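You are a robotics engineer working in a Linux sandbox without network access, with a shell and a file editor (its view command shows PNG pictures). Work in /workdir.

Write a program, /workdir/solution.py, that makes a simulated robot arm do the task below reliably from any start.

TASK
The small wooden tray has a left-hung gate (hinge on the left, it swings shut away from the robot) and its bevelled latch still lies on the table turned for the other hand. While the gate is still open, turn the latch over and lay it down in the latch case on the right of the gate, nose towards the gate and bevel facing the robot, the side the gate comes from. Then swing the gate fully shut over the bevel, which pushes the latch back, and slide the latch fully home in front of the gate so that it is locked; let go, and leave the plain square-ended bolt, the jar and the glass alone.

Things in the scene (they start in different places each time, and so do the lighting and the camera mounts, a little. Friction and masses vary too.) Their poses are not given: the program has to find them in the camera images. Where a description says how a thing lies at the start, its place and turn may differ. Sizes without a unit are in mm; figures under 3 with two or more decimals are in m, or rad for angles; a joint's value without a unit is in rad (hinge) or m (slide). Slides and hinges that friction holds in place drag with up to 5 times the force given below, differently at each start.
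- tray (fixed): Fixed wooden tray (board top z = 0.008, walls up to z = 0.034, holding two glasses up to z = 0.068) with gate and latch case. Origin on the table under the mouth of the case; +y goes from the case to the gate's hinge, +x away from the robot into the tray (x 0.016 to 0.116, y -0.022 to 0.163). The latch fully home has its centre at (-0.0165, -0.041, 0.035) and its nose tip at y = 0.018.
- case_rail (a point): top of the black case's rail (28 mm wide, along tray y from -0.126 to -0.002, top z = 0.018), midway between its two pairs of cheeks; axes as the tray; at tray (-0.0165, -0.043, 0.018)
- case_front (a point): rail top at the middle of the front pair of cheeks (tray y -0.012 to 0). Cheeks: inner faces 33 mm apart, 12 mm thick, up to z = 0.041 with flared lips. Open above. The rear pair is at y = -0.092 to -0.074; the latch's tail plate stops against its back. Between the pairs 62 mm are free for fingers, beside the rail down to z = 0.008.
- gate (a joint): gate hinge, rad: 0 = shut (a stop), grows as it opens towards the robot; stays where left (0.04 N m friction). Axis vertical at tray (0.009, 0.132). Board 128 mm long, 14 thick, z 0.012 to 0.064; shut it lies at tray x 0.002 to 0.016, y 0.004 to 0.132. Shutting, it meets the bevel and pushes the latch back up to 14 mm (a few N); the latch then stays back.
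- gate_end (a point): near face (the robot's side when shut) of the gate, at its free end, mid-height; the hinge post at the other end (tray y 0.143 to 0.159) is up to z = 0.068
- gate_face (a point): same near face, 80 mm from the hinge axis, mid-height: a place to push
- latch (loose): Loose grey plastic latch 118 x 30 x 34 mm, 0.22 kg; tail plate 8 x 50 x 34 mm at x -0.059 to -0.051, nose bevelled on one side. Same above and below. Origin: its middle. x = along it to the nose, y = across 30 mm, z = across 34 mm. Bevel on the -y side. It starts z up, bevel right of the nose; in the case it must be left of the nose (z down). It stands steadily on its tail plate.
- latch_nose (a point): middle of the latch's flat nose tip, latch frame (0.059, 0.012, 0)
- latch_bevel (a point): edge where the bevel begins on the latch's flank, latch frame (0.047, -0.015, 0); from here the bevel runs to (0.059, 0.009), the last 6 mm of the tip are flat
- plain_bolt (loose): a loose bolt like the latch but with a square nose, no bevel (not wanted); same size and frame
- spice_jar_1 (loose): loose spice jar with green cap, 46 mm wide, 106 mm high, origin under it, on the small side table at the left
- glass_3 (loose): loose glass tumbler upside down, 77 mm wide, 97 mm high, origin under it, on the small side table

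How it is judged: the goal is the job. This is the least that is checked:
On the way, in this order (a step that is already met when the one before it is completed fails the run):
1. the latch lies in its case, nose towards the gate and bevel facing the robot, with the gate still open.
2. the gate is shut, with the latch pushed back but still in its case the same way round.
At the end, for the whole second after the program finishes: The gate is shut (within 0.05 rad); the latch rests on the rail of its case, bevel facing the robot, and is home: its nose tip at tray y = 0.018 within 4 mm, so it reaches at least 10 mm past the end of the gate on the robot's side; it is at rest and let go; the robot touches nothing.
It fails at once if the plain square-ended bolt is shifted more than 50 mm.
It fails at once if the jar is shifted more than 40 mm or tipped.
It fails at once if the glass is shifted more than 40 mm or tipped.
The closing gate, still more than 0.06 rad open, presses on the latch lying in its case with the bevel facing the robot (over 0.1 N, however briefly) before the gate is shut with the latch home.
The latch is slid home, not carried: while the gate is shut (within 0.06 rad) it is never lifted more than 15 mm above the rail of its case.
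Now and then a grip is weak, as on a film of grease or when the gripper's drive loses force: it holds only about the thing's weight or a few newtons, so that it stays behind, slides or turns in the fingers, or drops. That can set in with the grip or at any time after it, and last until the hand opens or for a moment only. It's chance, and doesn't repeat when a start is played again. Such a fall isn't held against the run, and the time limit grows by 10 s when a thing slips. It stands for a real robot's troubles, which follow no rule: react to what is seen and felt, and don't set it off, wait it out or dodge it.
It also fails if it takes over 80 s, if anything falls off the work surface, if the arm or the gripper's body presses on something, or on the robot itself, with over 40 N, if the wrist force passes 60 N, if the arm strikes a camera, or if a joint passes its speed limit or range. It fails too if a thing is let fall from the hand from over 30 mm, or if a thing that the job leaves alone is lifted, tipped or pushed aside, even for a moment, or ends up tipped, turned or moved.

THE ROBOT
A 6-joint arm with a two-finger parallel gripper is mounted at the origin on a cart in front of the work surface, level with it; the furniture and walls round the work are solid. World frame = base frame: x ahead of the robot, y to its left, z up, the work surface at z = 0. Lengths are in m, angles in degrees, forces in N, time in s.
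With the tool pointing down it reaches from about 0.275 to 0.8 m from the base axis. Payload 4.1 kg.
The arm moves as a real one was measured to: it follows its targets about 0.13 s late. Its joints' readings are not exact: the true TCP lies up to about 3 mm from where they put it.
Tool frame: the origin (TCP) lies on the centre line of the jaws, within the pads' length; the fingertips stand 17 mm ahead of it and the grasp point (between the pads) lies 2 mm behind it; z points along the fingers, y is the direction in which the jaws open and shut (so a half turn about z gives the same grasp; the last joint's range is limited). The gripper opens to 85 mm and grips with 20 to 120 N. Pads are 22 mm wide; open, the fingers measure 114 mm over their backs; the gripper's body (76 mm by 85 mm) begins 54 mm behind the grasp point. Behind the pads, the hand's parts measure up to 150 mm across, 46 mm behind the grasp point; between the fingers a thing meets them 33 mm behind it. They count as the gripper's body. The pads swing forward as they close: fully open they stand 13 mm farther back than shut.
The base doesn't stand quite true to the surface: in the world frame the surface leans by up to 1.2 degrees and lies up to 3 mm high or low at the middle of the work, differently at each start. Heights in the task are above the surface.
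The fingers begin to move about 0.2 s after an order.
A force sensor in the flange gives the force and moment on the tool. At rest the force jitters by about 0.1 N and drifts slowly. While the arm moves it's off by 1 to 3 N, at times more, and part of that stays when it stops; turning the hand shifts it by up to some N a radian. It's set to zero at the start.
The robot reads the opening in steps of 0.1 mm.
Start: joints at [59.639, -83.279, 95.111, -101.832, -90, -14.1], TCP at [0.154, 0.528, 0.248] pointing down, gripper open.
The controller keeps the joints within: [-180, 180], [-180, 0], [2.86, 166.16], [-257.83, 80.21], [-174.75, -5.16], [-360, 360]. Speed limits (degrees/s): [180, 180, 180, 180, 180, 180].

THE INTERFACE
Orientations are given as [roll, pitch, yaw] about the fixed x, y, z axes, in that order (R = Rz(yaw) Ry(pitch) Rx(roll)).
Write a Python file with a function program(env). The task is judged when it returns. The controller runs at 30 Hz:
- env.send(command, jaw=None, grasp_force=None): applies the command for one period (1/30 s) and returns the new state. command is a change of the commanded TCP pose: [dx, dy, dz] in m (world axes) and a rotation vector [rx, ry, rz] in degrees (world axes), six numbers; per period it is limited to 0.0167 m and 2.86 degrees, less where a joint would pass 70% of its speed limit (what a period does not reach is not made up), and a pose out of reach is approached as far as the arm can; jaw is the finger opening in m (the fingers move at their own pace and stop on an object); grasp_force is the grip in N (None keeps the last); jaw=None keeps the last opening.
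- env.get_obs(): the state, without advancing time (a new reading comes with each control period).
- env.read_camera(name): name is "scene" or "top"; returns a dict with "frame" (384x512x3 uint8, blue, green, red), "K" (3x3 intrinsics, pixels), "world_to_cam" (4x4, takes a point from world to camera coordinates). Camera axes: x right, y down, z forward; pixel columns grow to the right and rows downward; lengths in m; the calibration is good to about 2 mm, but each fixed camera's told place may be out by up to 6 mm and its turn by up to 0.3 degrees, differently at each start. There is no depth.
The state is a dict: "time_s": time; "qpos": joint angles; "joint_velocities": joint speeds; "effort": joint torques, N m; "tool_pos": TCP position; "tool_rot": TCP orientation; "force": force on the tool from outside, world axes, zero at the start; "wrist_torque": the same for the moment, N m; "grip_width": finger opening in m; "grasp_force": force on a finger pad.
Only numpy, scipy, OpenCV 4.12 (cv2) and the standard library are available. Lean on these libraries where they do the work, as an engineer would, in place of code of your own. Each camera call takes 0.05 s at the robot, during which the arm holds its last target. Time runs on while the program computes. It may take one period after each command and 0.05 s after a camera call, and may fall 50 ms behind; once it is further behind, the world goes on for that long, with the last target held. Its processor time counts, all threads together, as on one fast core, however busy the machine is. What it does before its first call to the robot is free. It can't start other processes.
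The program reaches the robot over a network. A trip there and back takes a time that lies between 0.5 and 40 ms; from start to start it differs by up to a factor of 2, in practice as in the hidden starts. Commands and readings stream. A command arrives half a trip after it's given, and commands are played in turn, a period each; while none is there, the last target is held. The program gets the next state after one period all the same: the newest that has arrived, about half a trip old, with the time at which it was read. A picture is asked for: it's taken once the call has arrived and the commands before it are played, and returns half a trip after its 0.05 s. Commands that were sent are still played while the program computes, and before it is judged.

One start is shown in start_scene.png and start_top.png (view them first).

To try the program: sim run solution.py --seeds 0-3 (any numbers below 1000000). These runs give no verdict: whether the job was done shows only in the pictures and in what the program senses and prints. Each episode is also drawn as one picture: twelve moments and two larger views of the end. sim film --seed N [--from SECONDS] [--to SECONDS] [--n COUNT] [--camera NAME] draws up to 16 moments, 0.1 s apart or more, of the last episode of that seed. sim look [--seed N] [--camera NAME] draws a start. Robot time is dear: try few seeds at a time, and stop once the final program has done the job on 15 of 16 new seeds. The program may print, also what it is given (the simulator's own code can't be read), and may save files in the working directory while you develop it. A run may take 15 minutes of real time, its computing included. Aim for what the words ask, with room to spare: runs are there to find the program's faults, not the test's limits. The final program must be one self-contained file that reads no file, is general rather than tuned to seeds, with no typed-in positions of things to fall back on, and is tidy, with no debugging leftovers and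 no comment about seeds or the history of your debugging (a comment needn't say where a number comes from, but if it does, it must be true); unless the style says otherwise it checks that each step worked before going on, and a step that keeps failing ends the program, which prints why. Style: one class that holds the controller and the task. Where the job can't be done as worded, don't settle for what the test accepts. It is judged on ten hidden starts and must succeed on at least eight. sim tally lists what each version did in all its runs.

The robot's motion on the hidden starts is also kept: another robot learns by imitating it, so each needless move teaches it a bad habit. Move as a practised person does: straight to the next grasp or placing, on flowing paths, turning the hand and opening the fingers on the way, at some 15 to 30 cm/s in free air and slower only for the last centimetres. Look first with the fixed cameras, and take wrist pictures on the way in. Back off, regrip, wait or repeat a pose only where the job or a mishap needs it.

View /workdir/start_scene.png

View /workdir/start_top.png

```bash
cd /workdir; ls -la; sim --help; sim run --help; sim look --help; sim film --help; nproc; python3 -V
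```

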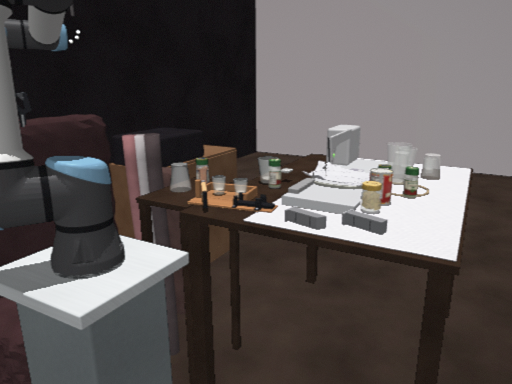

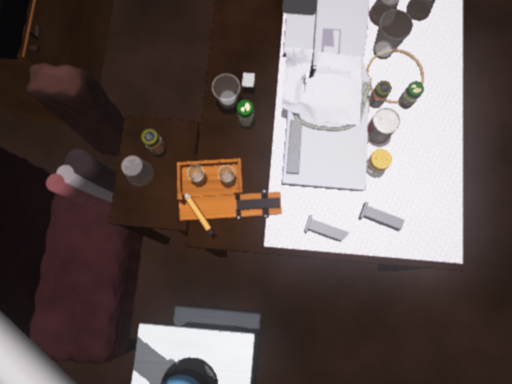

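```text
total 476
drwxr-xr-x  3 agent agent   4096 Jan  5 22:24 .
drwxr-xr-x 23 root  root    4096 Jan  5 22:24 ..
drwxr-xr-x  2 agent agent   4096 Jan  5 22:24 pics
-rw-r--r--  1 agent agent 251804 Jan  1  1970 start_scene.png
-rw-r--r--  1 agent agent 218079 Jan  1  1970 start_top.png
usage: sim [-h] {run,look,film,tally} ...

positional arguments:
  {run,look,film,tally}

options:
  -h, --help            show this help message and exit
usage: sim run [-h] [--seeds SEEDS] [--film] program

positional arguments:
  program

options:
  -h, --help     show this help message and exit
  --seeds SEEDS
  --film
usage: sim look [-h] [--seed SEED] [--camera CAMERA]

options:
  -h, --help       show this help message and exit
  --seed SEED
  --camera CAMERA
usage: sim film [-h] [--seed SEED] [--from START] [--to STOP] [--n N]
                [--camera CAMERA]

options:
  -h, --help       show this help message and exit
  --seed SEED
  --from START
  --to STOP
  --n N
  --camera CAMERA
4
Python 3.13.15
```

```bash
cd /workdir; mkdir -p data; cat > grab.py <<'E'
import numpy as np, pickle, os, time
def program(env):
    o=env.get_obs()
    d={'obs':o}
    for c in ('top','scene'):
        d[c]=[env.read_camera(c) for _ in range(3)]
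    n=str(int(abs(d['top'][0]['world_to_cam'][0][3])*1e7))
    pickle.dump(d,open('/workdir/data/g_%s.pkl'%n,'wb'))
    print(n,o)
    for c in ('top','scene'):
        print(d[c][0]['K'], np.linalg.inv(d[c][0]['world_to_cam']))
E
time sim run grab.py --seeds 0-3; ls data pics; sim tally
```

```text
seed 0: ran (1.72 s)
  peaks (forces smoothed over 0.04 s; joint_speed as a share of its limit): {'wrist_N': 0.02, 'joint_speed': 0.0}
  printed:
    1336424 {'time_s': 0.0, 'qpos': array([  59.63871853,  -83.27941552,   95.11145236, -101.83155975,
            -90.00021046,  -14.1009497 ]), 'joint_velocities': array([ 0.07423262, -0.04463157, -0.19118401, -0.04989419, -0.1513945 ,
           -0.02296283]), 'effort': array([-2.22465841e-02, -2.83594061e+01, -2.26287302e+01, -2.50344545e+00,
           -9.30317640e-03,  1.41727238e-03]), 'tool_pos': array([0.15398852, 0.52798194, 0.24830186]), 'tool_rot': array([1.79999912e+02, 5.13988903e-04, 7.37396682e+01]), 'force': array([0., 0., 0.]), 'wrist_torque': array([-4.54392508e-05, -6.39344776e-04,  3.86746304e-04]), 'grasp_force': 0.0, 'grip_width': 0.085396}
    [[470.3381789    0.         257.7642176 ]
     [  0.         470.3381789  187.94177209]
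     [  0.           0.           1.        ]] [[ 2.58578533e-03 -9.83296904e-01  1.81990418e-01  3.13293249e-01]
     [-9.99958493e-01 -9.52533334e-04  9.06121839e-03 -1.44640661e-01]
     [-8.73651605e-03 -1.82006295e-01 -9.83258553e-01  1.35092290e+00]
     [ 0.00000000e+00  0.00000000e+00  0.00000000e+00  1.00000000e+00]]
    [[397.13933455   0.         265.92968436]
     [  0.         397.13933455 186.57775645]
     [  0.           0.           1.        ]] [[ 0.46718331 -0.24060386  0.85079347 -0.52155739]
     [-0.88318335 -0.08176554  0.46184583 -0.73586939]
     [-0.0415563  -0.96717329 -0.25069681  0.36550723]
     [ 0.          0.          0.          1.        ]]
seed 1: ran (1.71 s)
  peaks (forces smoothed over 0.04 s; joint_speed as a share of its limit): {'wrist_N': 0.02, 'joint_speed': 0.0}
  printed:
    1393534 {'time_s': 0.0, 'qpos': array([  59.63940608,  -83.27941552,   95.11076481, -101.83224729,
            -90.00021046,  -14.10026216]), 'joint_velocities': array([-0.03826188,  0.02324256, -0.16349924, -0.00045892,  0.16787624,
            0.12872111]), 'effort': array([-5.46102995e-01, -2.76312694e+01, -2.27346268e+01, -2.53338230e+00,
           -1.81850069e-02,  3.34011924e-03]), 'tool_pos': array([0.15398578, 0.52798993, 0.24830886]), 'tool_rot': array([ 1.79999577e+02, -8.19680374e-04,  7.37396682e+01]), 'force': array([0., 0., 0.]), 'wrist_torque': array([0.00741037, 0.00493996, 0.00279231]), 'grasp_force': 0.0, 'grip_width': 0.085396}
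    [[470.3381789    0.         257.7642176 ]
     [  0.         470.3381789  187.94177209]
     [  0.           0.           1.        ]] [[-0.01900612 -0.98971667  0.14177334  0.33488036]
     [-0.99980615  0.01808477 -0.0077845  -0.13882064]
     [ 0.00514052 -0.14189381 -0.98986854  1.34704101]
     [ 0.          0.          0.          1.        ]]
    [[397.13933455   0.         265.92968436]
     [  0.         397.13933455 186.57775645]
     [  0.           0.           1.        ]] [[ 0.47460048 -0.24398615  0.84570984 -0.49921085]
     [-0.88012746 -0.11909782  0.45955561 -0.71296673]
     [-0.011403   -0.96243777 -0.27126279  0.38943473]
     [ 0.          0.          0.          1.        ]]
seed 2: ran (1.76 s)
  peaks (forces smoothed over 0.04 s; joint_speed as a share of its limit): {'wrist_N': 0.03, 'joint_speed': 0.0}
  printed:
    1281586 {'time_s': 0.0, 'qpos': array([  59.63940608,  -83.27941552,   95.11145236, -101.83155975,
            -90.00021046,  -14.10026216]), 'joint_velocities': array([-0.03482473, -0.06746554,  0.10171928,  0.08721032,  0.07053465,
           -0.10752596]), 'effort': array([ 1.00123086e-01, -2.85358263e+01, -2.26028549e+01, -2.49632674e+00,
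           -5.97664904e-03, -2.59985032e-03]), 'tool_pos': array([0.15398218, 0.52798379, 0.24830186]), 'tool_rot': array([1.79999912e+02, 5.13987848e-04, 7.37396682e+01]), 'force': array([0., 0., 0.]), 'wrist_torque': array([-0.00011376,  0.00107656,  0.00081183]), 'grasp_force': 0.0, 'grip_width': 0.085396}
    [[470.3381789    0.         257.7642176 ]
     [  0.         470.3381789  187.94177209]
     [  0.           0.           1.        ]] [[-0.02896912 -0.98301868  0.18120449  0.29404692]
     [-0.99933968  0.03245973  0.01632702 -0.16685195]
     [-0.02193161 -0.18061186 -0.9833099   1.37084569]
     [ 0.          0.          0.          1.        ]]
    [[397.13933455   0.         265.92968436]
     [  0.         397.13933455 186.57775645]
     [  0.           0.           1.        ]] [[ 0.4739439  -0.22631915  0.85097405 -0.52765628]
     [-0.88051698 -0.11282158  0.46039238 -0.73721546]
     [-0.00818738 -0.96749725 -0.25274895  0.36506854]
     [ 0.          0.          0.          1.        ]]
seed 3: ran (1.72 s)
  peaks (forces smoothed over 0.04 s; joint_speed as a share of its limit): {'wrist_N': 0.02, 'joint_speed': 0.0}
  printed:
    1379141 {'time_s': 0.0, 'qpos': array([  59.63940608,  -83.27941552,   95.11076481, -101.83155975,
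            -89.99952291,  -14.10026216]), 'joint_velocities': array([-0.08106583,  0.08710515, -0.00573547,  0.12146123, -0.07233199,
           -0.0785917 ]), 'effort': array([ 6.28724875e-01, -2.85898197e+01, -2.25935344e+01, -2.48993944e+00,
            2.54269549e-02, -5.00391722e-04]), 'tool_pos': array([0.15398157, 0.52798883, 0.24830766]), 'tool_rot': array([-1.79999589e+02, -3.20346658e-04,  7.37396682e+01]), 'force': array([0., 0., 0.]), 'wrist_torque': array([-0.00583377,  0.00091373,  0.00444723]), 'grasp_force': 0.0, 'grip_width': 0.085396}
    [[470.3381789    0.         257.7642176 ]
     [  0.         470.3381789  187.94177209]
     [  0.           0.           1.        ]] [[-0.01218901 -0.98270669  0.18476741  0.28704749]
     [-0.99986759  0.01397066  0.00834381 -0.15609741]
     [-0.01078084 -0.18464124 -0.98274686  1.36016479]
     [ 0.          0.          0.          1.        ]]
    [[397.13933455   0.         265.92968436]
     [  0.         397.13933455 186.57775645]
     [  0.           0.           1.        ]] [[ 0.4931261  -0.19102934  0.84872518 -0.52409246]
     [-0.86941659 -0.14262404  0.47304669 -0.7225083 ]
     [ 0.03068281 -0.97116743 -0.23641571  0.35505352]
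     [ 0.          0.          0.          1.        ]]
4 run
data:
g_1281586.pkl
g_1336424.pkl
g_1379141.pkl
g_1393534.pkl

pics:
version 1, grab.py: 4 runs, on seeds 0-3; peak wrist force 0 N, highest fall 0 mm, largest shift of a thing to be left alone 0 mm
The program as it stands hasn't run.

real	0m9.005s
user	0m0.031s
sys	0m0.017s
```

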